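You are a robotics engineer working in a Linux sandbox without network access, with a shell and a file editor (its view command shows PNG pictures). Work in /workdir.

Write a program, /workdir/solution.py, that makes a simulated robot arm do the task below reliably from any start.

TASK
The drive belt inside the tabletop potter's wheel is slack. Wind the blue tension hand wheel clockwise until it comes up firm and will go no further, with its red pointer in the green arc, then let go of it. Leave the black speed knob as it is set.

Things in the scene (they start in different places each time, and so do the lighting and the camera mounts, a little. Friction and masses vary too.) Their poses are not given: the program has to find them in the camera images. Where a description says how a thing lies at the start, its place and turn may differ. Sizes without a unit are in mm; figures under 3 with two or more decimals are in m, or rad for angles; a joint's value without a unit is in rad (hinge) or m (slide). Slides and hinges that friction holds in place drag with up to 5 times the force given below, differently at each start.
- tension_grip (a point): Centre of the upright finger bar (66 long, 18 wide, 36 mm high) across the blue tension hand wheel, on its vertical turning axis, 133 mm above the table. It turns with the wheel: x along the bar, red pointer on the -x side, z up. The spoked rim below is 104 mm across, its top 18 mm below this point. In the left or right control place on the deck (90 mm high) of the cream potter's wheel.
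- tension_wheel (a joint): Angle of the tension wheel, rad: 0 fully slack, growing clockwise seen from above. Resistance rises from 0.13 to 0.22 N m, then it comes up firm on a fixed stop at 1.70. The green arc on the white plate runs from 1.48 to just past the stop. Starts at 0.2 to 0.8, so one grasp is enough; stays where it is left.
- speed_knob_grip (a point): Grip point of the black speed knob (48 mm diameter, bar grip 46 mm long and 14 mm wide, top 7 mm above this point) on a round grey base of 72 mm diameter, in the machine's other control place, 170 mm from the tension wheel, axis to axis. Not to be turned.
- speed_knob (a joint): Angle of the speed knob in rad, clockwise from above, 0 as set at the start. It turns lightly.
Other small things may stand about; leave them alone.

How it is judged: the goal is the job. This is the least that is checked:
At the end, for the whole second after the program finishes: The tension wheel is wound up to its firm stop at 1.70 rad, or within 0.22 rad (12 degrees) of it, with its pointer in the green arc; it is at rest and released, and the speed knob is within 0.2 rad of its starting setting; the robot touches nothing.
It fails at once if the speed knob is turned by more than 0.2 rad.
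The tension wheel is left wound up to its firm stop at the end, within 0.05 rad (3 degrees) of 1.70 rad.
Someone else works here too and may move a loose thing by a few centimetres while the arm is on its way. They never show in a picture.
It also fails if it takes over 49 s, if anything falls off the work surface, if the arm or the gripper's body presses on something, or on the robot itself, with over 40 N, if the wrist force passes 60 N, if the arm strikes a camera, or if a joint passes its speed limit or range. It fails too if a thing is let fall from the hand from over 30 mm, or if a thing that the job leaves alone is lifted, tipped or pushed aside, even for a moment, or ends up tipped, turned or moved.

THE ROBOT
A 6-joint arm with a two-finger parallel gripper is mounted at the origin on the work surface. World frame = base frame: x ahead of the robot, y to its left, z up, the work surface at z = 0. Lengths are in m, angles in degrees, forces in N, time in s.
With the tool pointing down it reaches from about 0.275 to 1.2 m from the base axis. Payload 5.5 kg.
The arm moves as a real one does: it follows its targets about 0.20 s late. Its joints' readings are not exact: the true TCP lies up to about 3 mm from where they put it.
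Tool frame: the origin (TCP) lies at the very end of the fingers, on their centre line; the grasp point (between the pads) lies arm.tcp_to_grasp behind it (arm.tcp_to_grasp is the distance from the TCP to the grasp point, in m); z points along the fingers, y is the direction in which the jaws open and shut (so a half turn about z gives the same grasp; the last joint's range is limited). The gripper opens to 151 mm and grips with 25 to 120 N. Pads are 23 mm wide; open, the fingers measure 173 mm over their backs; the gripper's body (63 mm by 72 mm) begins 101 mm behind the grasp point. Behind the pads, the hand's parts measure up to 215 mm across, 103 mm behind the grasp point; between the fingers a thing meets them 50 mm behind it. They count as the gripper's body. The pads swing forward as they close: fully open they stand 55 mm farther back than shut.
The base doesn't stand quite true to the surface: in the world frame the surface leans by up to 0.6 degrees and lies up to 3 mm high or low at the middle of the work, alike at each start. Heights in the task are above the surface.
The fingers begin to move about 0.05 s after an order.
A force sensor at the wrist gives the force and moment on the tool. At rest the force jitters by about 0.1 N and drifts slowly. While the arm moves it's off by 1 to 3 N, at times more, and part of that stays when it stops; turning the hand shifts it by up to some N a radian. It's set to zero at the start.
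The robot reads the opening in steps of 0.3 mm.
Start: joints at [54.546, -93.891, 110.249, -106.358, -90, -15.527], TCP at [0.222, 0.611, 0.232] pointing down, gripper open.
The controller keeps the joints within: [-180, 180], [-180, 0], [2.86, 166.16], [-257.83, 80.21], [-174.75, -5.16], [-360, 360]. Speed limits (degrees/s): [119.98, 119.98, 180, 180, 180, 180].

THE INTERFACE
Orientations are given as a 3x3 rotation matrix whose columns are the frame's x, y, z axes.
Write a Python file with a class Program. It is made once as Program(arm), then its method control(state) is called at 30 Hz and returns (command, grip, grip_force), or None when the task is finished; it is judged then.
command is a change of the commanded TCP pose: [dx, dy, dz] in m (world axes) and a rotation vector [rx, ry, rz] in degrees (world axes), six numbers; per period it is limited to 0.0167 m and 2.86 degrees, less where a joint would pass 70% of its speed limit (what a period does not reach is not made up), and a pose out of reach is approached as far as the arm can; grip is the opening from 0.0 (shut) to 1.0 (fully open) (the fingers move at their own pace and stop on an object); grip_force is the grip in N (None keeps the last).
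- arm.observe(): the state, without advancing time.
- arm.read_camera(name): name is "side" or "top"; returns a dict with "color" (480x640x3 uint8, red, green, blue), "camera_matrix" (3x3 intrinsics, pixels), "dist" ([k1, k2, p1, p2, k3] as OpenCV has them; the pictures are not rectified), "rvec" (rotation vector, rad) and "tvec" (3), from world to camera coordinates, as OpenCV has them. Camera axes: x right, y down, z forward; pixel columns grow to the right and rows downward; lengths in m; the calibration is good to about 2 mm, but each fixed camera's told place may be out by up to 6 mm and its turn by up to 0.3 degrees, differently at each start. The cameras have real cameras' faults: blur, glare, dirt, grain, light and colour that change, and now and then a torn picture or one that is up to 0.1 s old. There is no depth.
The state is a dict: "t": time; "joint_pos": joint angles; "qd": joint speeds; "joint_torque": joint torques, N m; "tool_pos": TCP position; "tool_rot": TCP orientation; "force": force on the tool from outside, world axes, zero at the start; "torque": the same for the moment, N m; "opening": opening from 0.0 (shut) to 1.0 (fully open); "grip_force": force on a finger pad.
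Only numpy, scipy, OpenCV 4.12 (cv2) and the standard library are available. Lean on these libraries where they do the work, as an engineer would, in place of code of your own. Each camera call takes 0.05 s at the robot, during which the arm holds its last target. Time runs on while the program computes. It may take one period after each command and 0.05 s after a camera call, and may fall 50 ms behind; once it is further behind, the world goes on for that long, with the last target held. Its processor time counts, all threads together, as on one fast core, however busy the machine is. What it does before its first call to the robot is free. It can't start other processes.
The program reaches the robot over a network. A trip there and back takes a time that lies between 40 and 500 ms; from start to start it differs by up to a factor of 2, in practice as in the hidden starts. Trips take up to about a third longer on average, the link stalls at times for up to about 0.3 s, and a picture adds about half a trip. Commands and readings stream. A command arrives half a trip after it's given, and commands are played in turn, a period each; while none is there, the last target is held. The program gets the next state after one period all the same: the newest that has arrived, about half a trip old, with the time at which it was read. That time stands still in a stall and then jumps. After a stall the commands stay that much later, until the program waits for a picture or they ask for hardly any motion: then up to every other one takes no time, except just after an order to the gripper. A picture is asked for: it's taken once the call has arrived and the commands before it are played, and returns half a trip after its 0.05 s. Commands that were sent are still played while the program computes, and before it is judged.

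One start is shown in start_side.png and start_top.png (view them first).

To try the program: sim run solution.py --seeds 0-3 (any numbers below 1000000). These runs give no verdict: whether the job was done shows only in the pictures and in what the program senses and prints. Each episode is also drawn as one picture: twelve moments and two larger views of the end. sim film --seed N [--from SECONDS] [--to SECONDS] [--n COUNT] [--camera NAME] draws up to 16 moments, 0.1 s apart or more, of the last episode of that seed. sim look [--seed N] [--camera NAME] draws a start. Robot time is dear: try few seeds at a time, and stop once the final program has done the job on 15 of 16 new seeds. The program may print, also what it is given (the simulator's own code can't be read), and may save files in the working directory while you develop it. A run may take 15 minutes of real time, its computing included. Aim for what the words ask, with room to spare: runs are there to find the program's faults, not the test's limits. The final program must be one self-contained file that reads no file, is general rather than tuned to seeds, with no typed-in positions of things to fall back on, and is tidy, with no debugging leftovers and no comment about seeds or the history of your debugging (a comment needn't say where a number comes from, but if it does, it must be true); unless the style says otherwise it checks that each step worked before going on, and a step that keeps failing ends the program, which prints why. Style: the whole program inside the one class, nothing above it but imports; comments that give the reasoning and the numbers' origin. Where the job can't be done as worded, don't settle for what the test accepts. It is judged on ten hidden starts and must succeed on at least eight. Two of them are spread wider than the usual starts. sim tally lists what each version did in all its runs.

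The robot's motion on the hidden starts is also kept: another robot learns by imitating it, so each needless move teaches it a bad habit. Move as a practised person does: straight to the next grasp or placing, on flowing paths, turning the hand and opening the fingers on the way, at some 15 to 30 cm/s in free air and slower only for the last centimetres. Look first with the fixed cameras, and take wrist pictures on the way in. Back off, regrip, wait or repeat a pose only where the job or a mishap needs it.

View /workdir/start_side.png

View /workdir/start_top.png

```bash
cd /workdir; ls -la; sim --help; sim run --help; sim look --help; nproc
```

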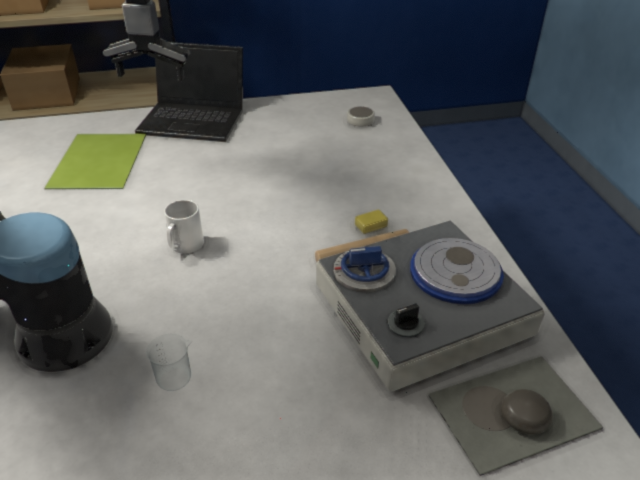

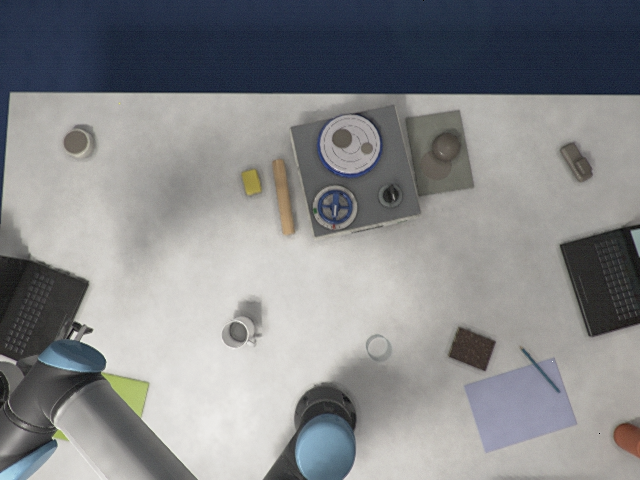

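```text
total 728
drwxr-xr-x  3 agent agent   4096 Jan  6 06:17 .
drwxr-xr-x 23 root  root    4096 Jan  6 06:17 ..
drwxr-xr-x  2 agent agent   4096 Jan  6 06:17 pics
-rw-r--r--  1 agent agent 283841 Jan  1  1970 start_side.png
-rw-r--r--  1 agent agent 446347 Jan  1  1970 start_top.png
usage: sim [-h] {run,look,film,tally} ...

positional arguments:
  {run,look,film,tally}

options:
  -h, --help            show this help message and exit
usage: sim run [-h] [--seeds SEEDS] [--film] program

positional arguments:
  program

options:
  -h, --help     show this help message and exit
  --seeds SEEDS
  --film
usage: sim look [-h] [--seed SEED] [--camera CAMERA]

options:
  -h, --help       show this help message and exit
  --seed SEED
  --camera CAMERA
4
```

```bash
cd /workdir; mkdir -p data; cat > cap.py <<'E'
import numpy as np, pickle, time, os
class Program:
    def __init__(s, arm):
        s.arm=arm
    def control(s, st):
        a=s.arm
        d={'st':st,'top':[],'side':[]}
        for i in range(3):
            for n in('top','side'):
                d[n].append(a.read_camera(n)); print(n,a.observe()['t'])
        k=len(os.listdir('data'))
        pickle.dump(d,open(f'data/c{k}.pkl','wb'))
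        print(st,a.tcp_to_grasp,[x for x in dir(a) if x[0]!='_'])
        for n in('top','side'): print({k:v for k,v in d[n][0].items() if k!='color'})
        return None
E
sim run cap.py --seeds 0-1; ls data pics; sim look --seed 2; python3 -c "import cv2,scipy,matplotlib"
```

```text
seed 0: ran (2.22 s)
  peaks (forces smoothed over 0.04 s; joint_speed as a share of its limit): {'wrist_N': 0.05, 'joint_speed': 0.0}
  printed:
    top 0.1083
    side 0.2417
    top 0.45
    side 0.6
    top 0.7167
    side 0.875
    {'t': 0.0, 'joint_pos': array([  54.54537406,  -93.89070107,  110.24894286, -106.35807351,
            -90.00009423,  -15.52771169]), 'qd': array([ 0.02945792, -0.02310809, -0.08487553, -0.03222192, -0.07018295,
           -0.00381637]), 'joint_torque': array([-2.74391688e-01, -4.04315582e+01, -4.71853586e+01, -4.56881633e+00,
           -1.47280624e-02,  1.71747647e-02]), 'tool_pos': array([0.22154922, 0.61109026, 0.23200716]), 'tool_rot': array([[ 3.40821206e-01,  9.40128133e-01, -3.63989812e-07],
           [ 9.40128133e-01, -3.40821206e-01, -3.34635030e-06],
           [-3.27005351e-06,  7.98310082e-07, -1.00000000e+00]]), 'force': array([0., 0., 0.]), 'torque': array([-4.28792930e-05, -6.03325352e-04,  3.64957780e-04]), 'grip_force': 0.0, 'opening': 0.9992572944297085} 0.018 ['Unreachable', 'observe', 'read_camera', 'tcp_to_grasp']
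    {'camera_matrix': array([[413.6,   0. , 319.5],
           [  0. , 413.6, 239.5],
           [  0. ,   0. ,   1. ]]), 'dist': array([-0.,  0.,  0.,  0.,  0.]), 'rvec': array([ 2.15249638, -2.1687308 ,  0.12217416]), 'tvec': array([0.02183434, 0.56701561, 1.22706113])}
    {'camera_matrix': array([[612.06666667,   0.        , 318.96666667],
           [  0.        , 611.29333333, 246.06      ],
           [  0.        ,   0.        ,   1.        ]]), 'dist': array([0., 0., 0., 0., 0.]), 'rvec': array([ 2.21558271, -0.21368862,  0.10521625]), 'tvec': array([-0.54064954,  0.19512514,  1.29005125])}
seed 1: ran (2.25 s)
  peaks (forces smoothed over 0.04 s; joint_speed as a share of its limit): {'wrist_N': 0.05, 'joint_speed': 0.0}
  printed:
    top 0.1167
    side 0.275
    top 0.45
    side 0.6083
    top 0.7667
    side 0.9167
    {'t': 0.0, 'joint_pos': array([  54.5456326 ,  -93.89046413,  110.24858229, -106.35833086,
            -90.00002119,  -15.52702782]), 'qd': array([-0.02789179,  0.01731945, -0.07264383, -0.00115777,  0.08940339,
            0.06854579]), 'joint_torque': array([-2.65092884e-01, -4.04877880e+01, -4.71641355e+01, -4.56244824e+00,
            3.26565728e-02,  3.99542911e-02]), 'tool_pos': array([0.22154926, 0.61109607, 0.23200932]), 'tool_rot': array([[ 3.40828185e-01,  9.40125603e-01,  2.45459078e-06],
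           [ 9.40125603e-01, -3.40828185e-01,  2.80937359e-06],
           [ 3.47775776e-06,  1.35010994e-06, -1.00000000e+00]]), 'force': array([0., 0., 0.]), 'torque': array([0.00699288, 0.00466165, 0.002635  ]), 'grip_force': 0.0, 'opening': 0.9992572944297085} 0.018 ['Unreachable', 'observe', 'read_camera', 'tcp_to_grasp']
    {'camera_matrix': array([[413.6,   0. , 319.5],
           [  0. , 413.6, 239.5],
           [  0. ,   0. ,   1. ]]), 'dist': array([-0.,  0.,  0.,  0.,  0.]), 'rvec': array([ 2.13143177, -2.17576243,  0.12692501]), 'tvec': array([0.04421952, 0.56304381, 1.24487488])}
    {'camera_matrix': array([[612.06666667,   0.        , 318.96666667],
           [  0.        , 611.29333333, 246.06      ],
           [  0.        ,   0.        ,   1.        ]]), 'dist': array([0., 0., 0., 0., 0.]), 'rvec': array([ 2.22220504, -0.2549526 ,  0.08383788]), 'tvec': array([-0.52926237,  0.21950264,  1.29049569])}
2 run
data:
c0.pkl
c1.pkl

pics:
picture: /workdir/pics/look_1.png
Traceback (most recent call last):
  File "<string>", line 1, in <module>
    import cv2,scipy,matplotlib
ModuleNotFoundError: No module named 'matplotlib'
```

```bash
cd /workdir; cat > v.py <<'E'
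import pickle,cv2,numpy as np
rows=[]
for k in (0,1):
    d=pickle.load(open(f'data/c{k}.pkl','rb'))
    rows.append(np.hstack([d['top'][0]['color'],d['side'][0]['color']]))
    for n in('top','side'):
        c=d[n][0];R=cv2.Rodrigues(c['rvec'])[0];print(n,-R.T@c['tvec'],R[2])
cv2.imwrite('pics/a.png',np.vstack(rows)[...,::-1])
E
python3 v.py; python3 -c "import cv2;print(cv2.imread('pics/look_1.png').shape)"
```

View /workdir/pics/a.png

View /workdir/pics/look_1.png

```text
top [0.42185182 0.01482655 1.28432226] [ 0.11533627  0.00218017 -0.99332411]
side [ 0.35788575 -0.99269564  0.93865922] [ 0.15153987  0.77966043 -0.60758972]
top [0.40447829 0.0252928  1.30554385] [ 0.12447788  0.0057246  -0.99220587]
side [ 0.35754304 -0.97843942  0.95315186] [ 0.1496563   0.77276356 -0.61679775]
(480, 640, 3)
```

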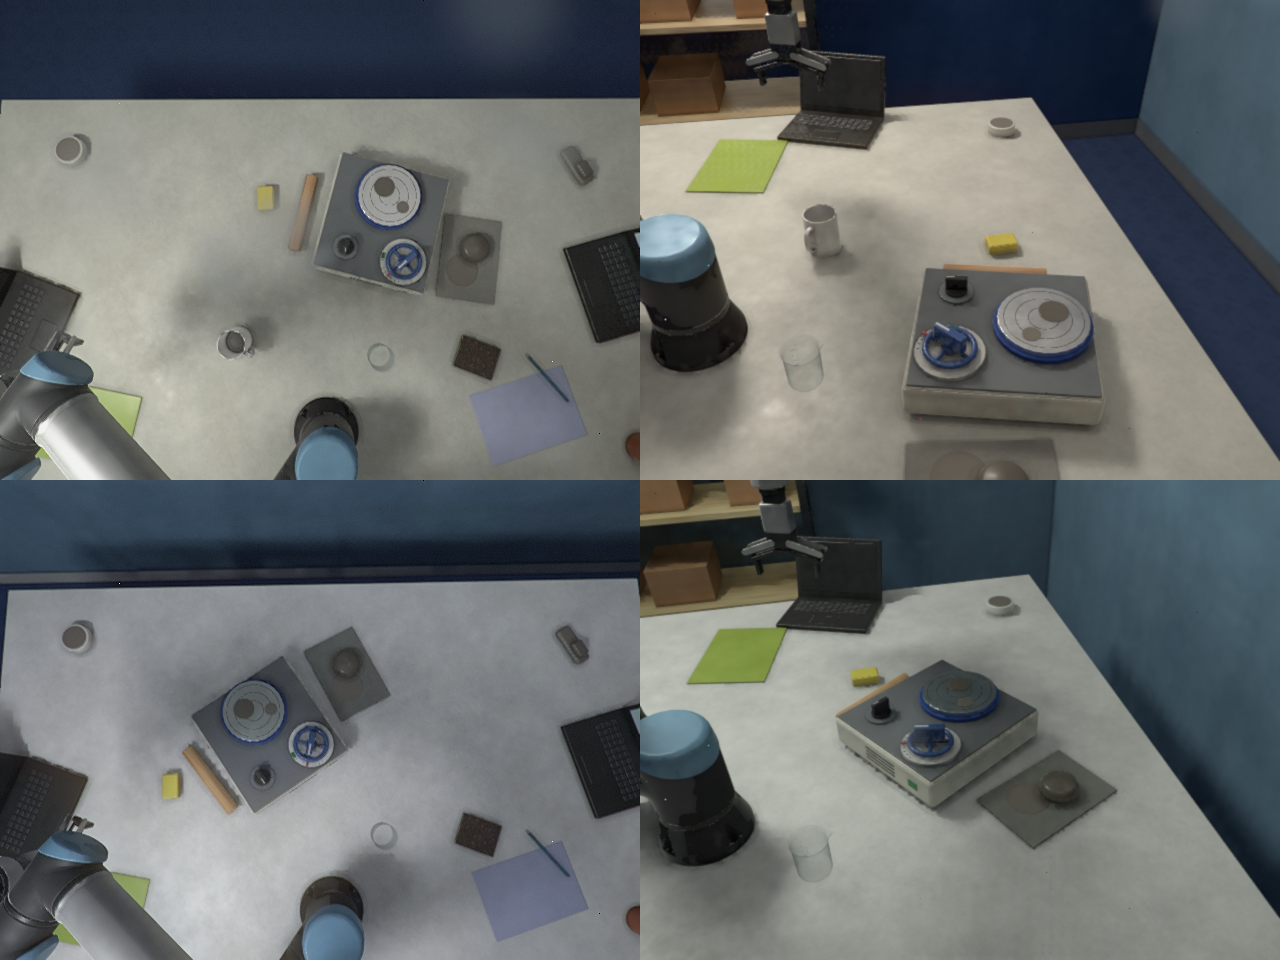

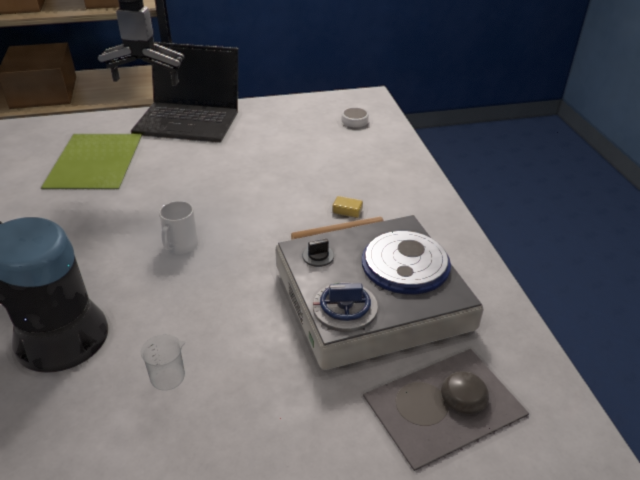

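```bash
cd /workdir; sed -i 's/range(3)/range(2)/; /print(st/d; /for n in(.top.,.side.): print/d; s/; print(n,a.observe().*//' cap.py; sim run cap.py --seeds 2-11 | grep seed; cat > v.py <<'E'
import pickle,cv2,numpy as np,glob
def rect(c,cx,cy,z,half=.1,res=.0005):
    n=int(2*half/res);g=(np.arange(n)-n/2+.5)*res
    Y,X=np.meshgrid(cy-g,cx-g)
    P=np.stack([X,Y,np.full_like(X,z)],-1).reshape(-1,3)
    R=cv2.Rodrigues(c['rvec'])[0];p=(P@R.T+c['tvec'])@c['camera_matrix'].T
    uv=(p[:,:2]/p[:,2:]).reshape(n,n,2).astype('f4')
    return cv2.remap(c['color'],uv[...,0],uv[...,1],cv2.INTER_CUBIC)
if __name__=='__main__':
  T=[]
  for k in range(12):
    d=pickle.load(open(f'data/c{k}.pkl','rb'))
    T.append(rect(d['top'][0],.6,0,.115,.45,.002))
  cv2.imwrite('pics/a.png',np.vstack([np.hstack(T[i:i+4]) for i in (0,4,8)])[...,::-1])
E
python3 v.py
```

View /workdir/pics/a.png

```text
seed 2: ran (1.95 s)
seed 3: ran (1.81 s)
seed 4: ran (1.93 s)
seed 5: ran (2.21 s)
seed 6: ran (1.87 s)
seed 7: ran (2.08 s)
seed 8: ran (1.99 s)
seed 9: ran (1.96 s)
seed 10: ran (1.88 s)
seed 11: ran (1.85 s)
```

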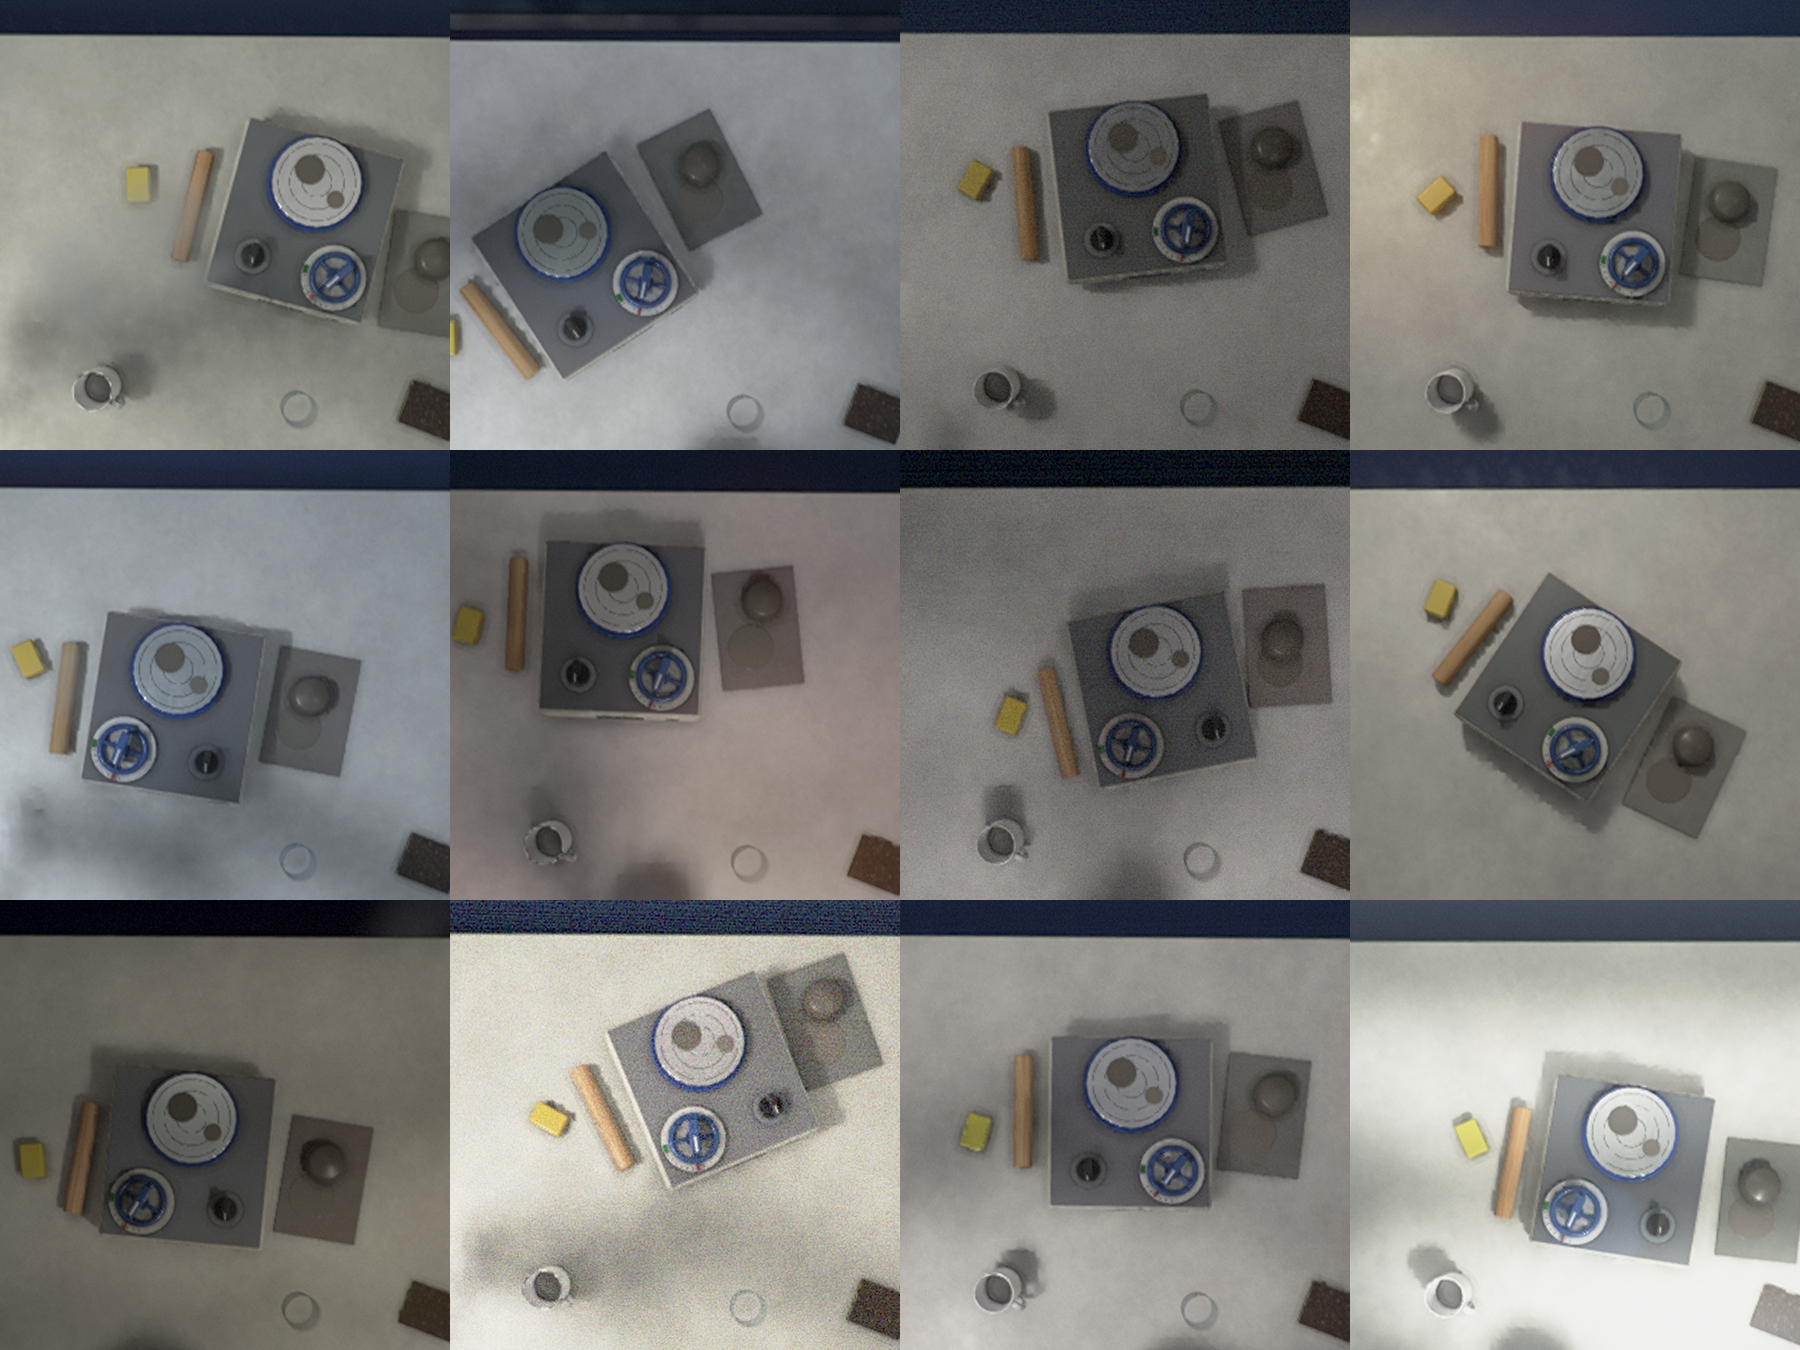

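```bash
cd /workdir; cat > v2.py <<'E'
from v import *
px=[(333,278),(645,283),(1185,230),(1632,263),(123,748),(661,677),(1131,746),(1575,749),(141,1200),(693,1139),(1172,1171),(1574,1211)]
XY=[(.6+(225-(v%450))*.002,(225-(u%450))*.002) for u,v in px]
if __name__=='__main__':
  T=[]
  for k in range(12):
    d=pickle.load(open(f'data/c{k}.pkl','rb'))
    x,y=XY[k]
    T.append(rect(d['top'][0],x,y,.115,.075,.0005))
    c=d['side'][0]
    u,v=cv2.projectPoints(np.array([[x,y,.12]]),c['rvec'],c['tvec'],c['camera_matrix'],None)[0].ravel().astype(int)
    T.append(cv2.resize(c['color'][v-50:v+50,u-50:u+50],(300,300),interpolation=cv2.INTER_CUBIC))
  cv2.imwrite('pics/a.png',np.vstack([np.hstack(T[i:i+6]) for i in (0,6,12,18)])[...,::-1])
E
python3 v2.py
```

View /workdir/pics/a.png

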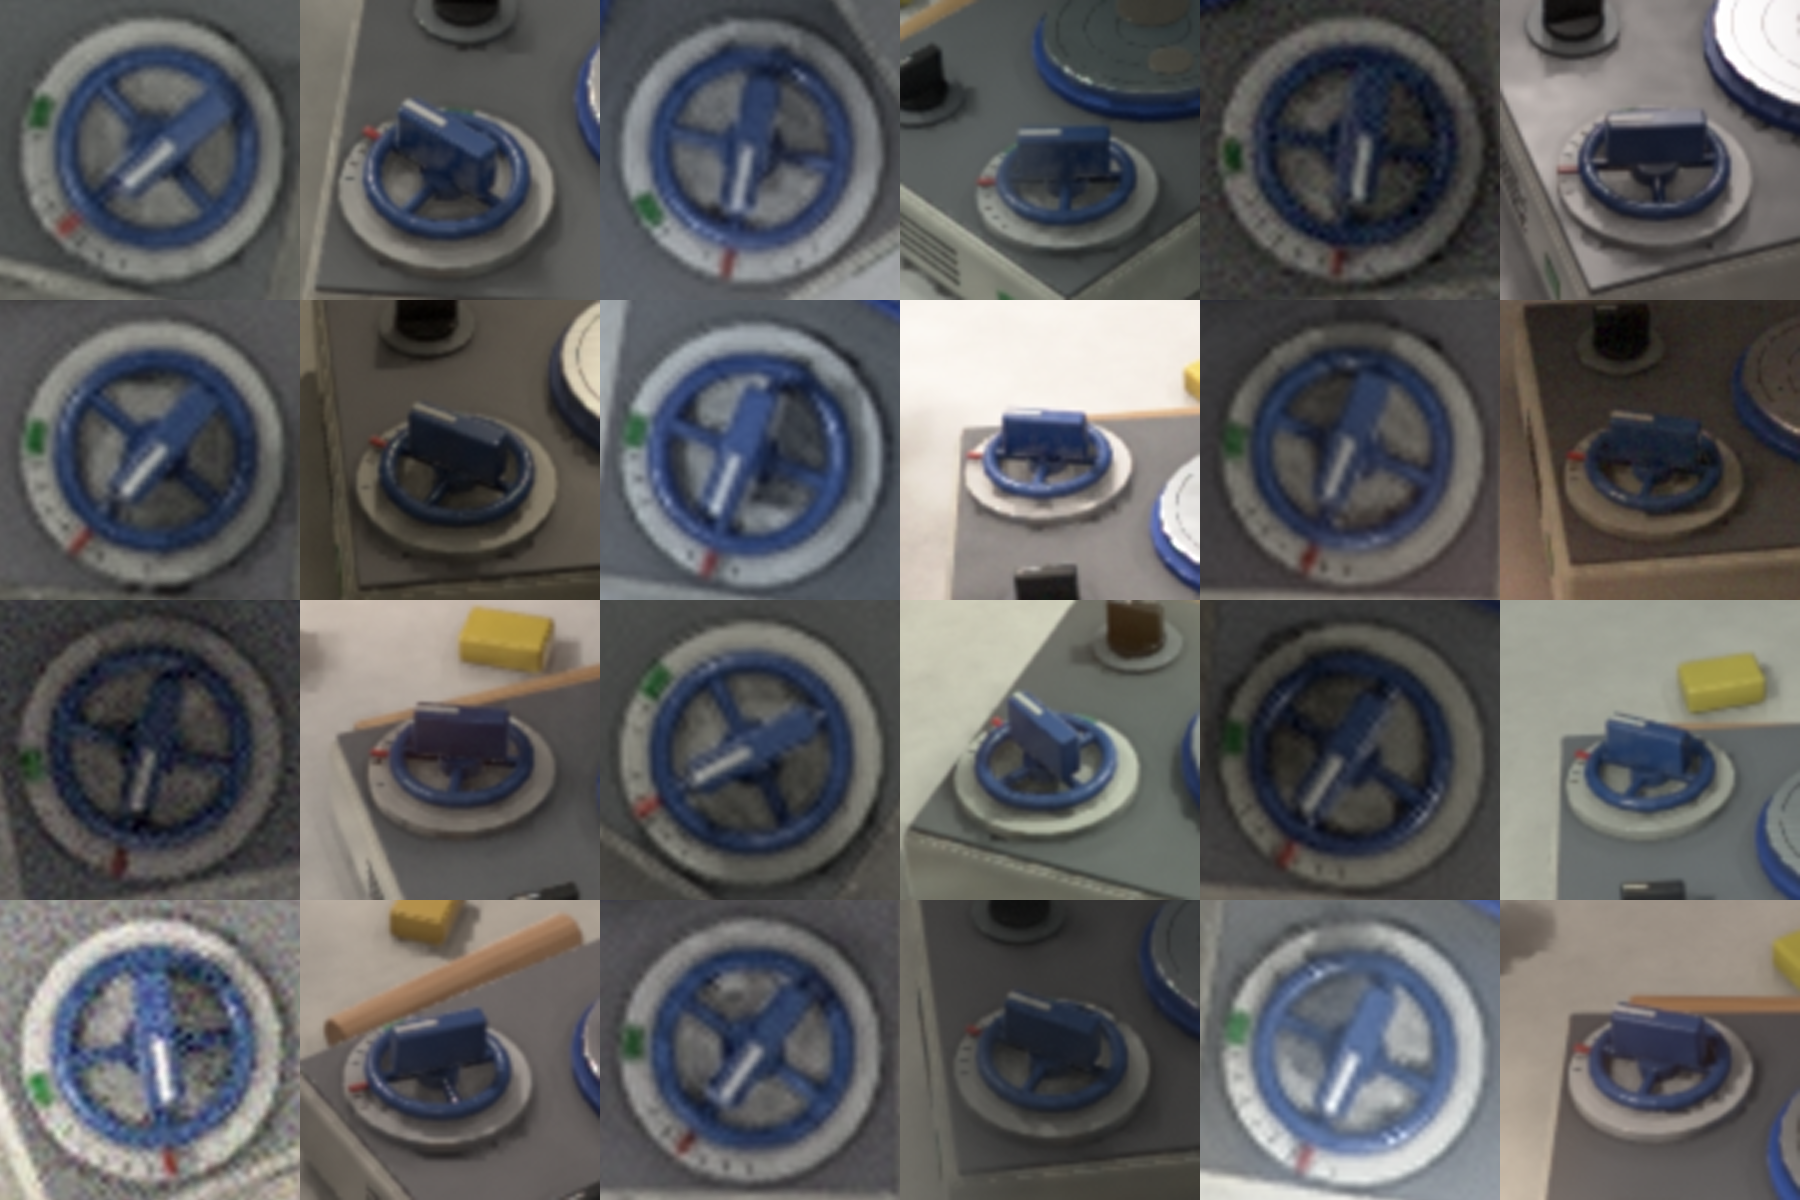

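```bash
cd /workdir; cat > geo.py <<'E'
# offline: measure the undocumented dimensions by fitting a layered model
from v2 import *
from scipy.optimize import least_squares
def rays(c,x,y):
    R=cv2.Rodrigues(c['rvec'])[0];eye=-R.T@c['tvec'];K=c['camera_matrix']
    p=K@(R@[x,y,.12]+c['tvec']);h=int(.085*K[0,0]/p[2]);u,v=(p[:2]/p[2]).astype(int)
    U,V=np.meshgrid(np.arange(u-h,u+h+1),np.arange(v-h,v+h+1));U=U.ravel();V=V.ravel()
    d=np.c_[U,V,np.ones(len(U))]@np.linalg.inv(K).T@R;s=(d[:,0]+1j*d[:,1])/d[:,2]
    o=eye[0]+1j*eye[1]-s*eye[2]
    k=(abs(o+s*.10-(x+1j*y))<.072)|(abs(o+s*.15-(x+1j*y))<.038)
    return o[k],s[k],c['color'][V[k],U[k]].astype(float),(U[k]-u+h,V[k]-v+h,2*h+1)
G0=dict(zp=98,rp=66,zr=110,rr=47,wr=5.5,zpt=108,pt0=52,pt1=64,s0=-30,s1=-3,sw=2.5,hub=15,b=5,gr=57,gw=5,ga=7.5)
def layers(o,s,p,g):
    c=p[0]+1j*p[1];e=np.exp(-1j*p[2])
    at=lambda z:((o+s*z/1e3)*1e3-c)*e
    soft=lambda d:np.clip(.5-d/g['b'],0,1)
    band=lambda x,a,b:soft(x-b)-soft(x-a)
    box=lambda q,a,b,w:band(q.real,a,b)*band(q.imag,-w,w)
    q=at(g['zp']);L=[np.ones(len(o)),soft(abs(q)-g['rp']),soft(abs(q)-g['rr'])]
    L.append(box(q*np.exp(1j*p[3]),-g['gr']-g['gw'],-g['gr']+g['gw'],g['ga']))
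    L.append(box(at(g['zpt']),-g['pt1'],-g['pt0'],2.5))
    q=at(g['zr'])
    rim=np.max([band(abs(at(g['zr']+dz)),g['rr']-w,g['rr']+w) for dz,w in((0,g['wr']),(3.5,g['wr']*.7),(-3.5,g['wr']*.7))],0)
    L.append(np.max([rim,box(q,-47,47,3),box(q*1j,-47,47,3),soft(abs(q)-g['hub'])],0))
    B=[box(at(z),-33,33,9) for z in np.linspace(115,151,7)]
    L+=[np.max(B,0),B[-1],box(at(151),g['s0'],g['s1'],g['sw'])]
    A=np.zeros((len(L),len(o)));free=np.ones(len(o))
    for i in range(len(L)-1,-1,-1):A[i]=L[i]*free;free=free-A[i]
    return A.T
def res(o,s,I,p,g):
    A=layers(o,s,p,g);C=np.linalg.solve(A.T@A+1e-3*np.eye(A.shape[1]),A.T@I);return (A@C-I)/I.std()
if __name__=='__main__':
  V=[];P=[]
  for k in range(12):
    d=pickle.load(open(f'data/c{k}.pkl','rb'));x,y=XY[k]
    for n in('top','side'):
        o,s,I,ix=rays(d[n][0],x,y)
        if n=='top':
            p=min(([x*1e3,y*1e3,a,b] for a in np.arange(-1.5,1,.1) for b in np.arange(.7,1.5,.1)),key=lambda p:(res(o,s,I,p,G0)**2).sum())
        p=least_squares(lambda p:res(o,s,I,p,G0).ravel(),p,x_scale=[1,1,.02,.02]).x
        o,s,I,ix=rays(d[n][0],p[0]/1e3,p[1]/1e3)
        V.append((o,s,I,ix));P.append(p)
  g=dict(G0)
  for it in range(4):
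    v=least_squares(lambda v:np.r_[np.concatenate([res(*V[i][:3],P[i],dict(zip(g,v))).ravel() for i in range(24)])],list(g.values()),max_nfev=5).x
    g=dict(zip(g,v));print({k:round(float(v),1) for k,v in g.items()})
    P=[least_squares(lambda p:res(*V[i][:3],p,g).ravel(),P[i],x_scale=[1,1,.02,.02]).x for i in range(24)]
  T=[]
  for i in range(24):
    o,s,I,(u,v,n)=V[i];r=res(o,s,I,P[i],g)
    if i%2:print(i//2,P[i-1].round(2),(P[i]-P[i-1]).round(3),(r**2).mean().round(2))
    for J in(I,I+r*I.std()):
        im=np.zeros((n,n,3));im[v,u]=J;T.append(cv2.resize(im.clip(0,255).astype('u1'),(200,200),interpolation=cv2.INTER_CUBIC))
  cv2.imwrite('pics/a.png',np.vstack([np.hstack(T[i:i+8]) for i in range(0,48,8)])[...,::-1])
E
time OMP_NUM_THREADS=1 python3 geo.py
```

View /workdir/pics/a.png

```text
{'zp': 99.3, 'rp': 66.0, 'zr': 107.4, 'rr': 45.5, 'wr': 7.2, 'zpt': 106.3, 'pt0': 51.0, 'pt1': 65.7, 's0': -32.9, 's1': -2.0, 'sw': 2.8, 'hub': 17.8, 'b': 5.6, 'gr': 60.0, 'gw': 5.4, 'ga': 8.3}
{'zp': 100.3, 'rp': 66.1, 'zr': 105.8, 'rr': 45.3, 'wr': 7.5, 'zpt': 105.2, 'pt0': 51.3, 'pt1': 65.7, 's0': -32.9, 's1': -2.0, 'sw': 2.6, 'hub': 18.0, 'b': 5.8, 'gr': 60.3, 'gw': 5.6, 'ga': 8.4}
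{'zp': 100.4, 'rp': 66.1, 'zr': 105.3, 'rr': 45.3, 'wr': 7.6, 'zpt': 104.5, 'pt0': 51.3, 'pt1': 65.5, 's0': -33.0, 's1': -2.0, 'sw': 2.3, 'hub': 18.1, 'b': 6.0, 'gr': 60.6, 'gw': 5.9, 'ga': 8.4}
{'zp': 100.3, 'rp': 66.1, 'zr': 105.1, 'rr': 45.3, 'wr': 7.5, 'zpt': 104.1, 'pt0': 51.4, 'pt1': 65.5, 's0': -33.0, 's1': -2.1, 'sw': 2.3, 'hub': 18.1, 'b': 6.1, 'gr': 60.6, 'gw': 6.0, 'ga': 8.4}
0 [ 495.51 -220.77   -0.85    1.02] [-5.805 -3.187 -0.024 -0.007] 0.29
1 [ 4.8501e+02  5.9450e+01 -2.0000e-01  8.4000e-01] [  4.975 -15.382  -0.038   1.373] 0.32
2 [ 5.9284e+02 -1.2291e+02 -1.3000e-01  1.3700e+00] [-1.424  4.854 -0.01   0.275] 0.33
3 [ 524.08 -117.62   -0.69    0.99] [ 0.494 -0.999 -0.029  0.037] 0.35
4 [ 4.5217e+02  2.0475e+02 -3.6000e-01  1.4100e+00] [-1.135  3.056 -0.074  0.009] 0.27
5 [ 5.9719e+02  2.6930e+01 -3.8000e-01  1.2900e+00] [ 0.345 -1.95  -0.065  0.01 ] 0.33
6 [ 4.5963e+02 -1.2270e+01 -2.6000e-01  1.1600e+00] [6.185e+00 7.546e+00 8.000e-03 6.000e-03] 0.42
7 [450.9   -0.68  -1.09   1.12] [-3.719  5.667 -0.068  0.618] 0.31
8 [447.68 168.87  -0.55   1.17] [-7.220e-01 -4.048e+00 -2.000e-03 -1.000e-02] 0.3
9 [ 5.742e+02 -3.787e+01  1.600e-01  1.370e+00] [-12.584   0.302  -0.043  -0.469] 0.31
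10 [508.96 -95.99  -0.62   1.01] [-1.127 10.133 -0.029  0.054] 0.22
11 [ 4.2656e+02 -1.9000e-01 -4.3000e-01  1.3600e+00] [ 8.442  5.851 -0.035 -0.009] 0.36

real	1m17.882s
user	1m9.371s
sys	0m2.604s
```

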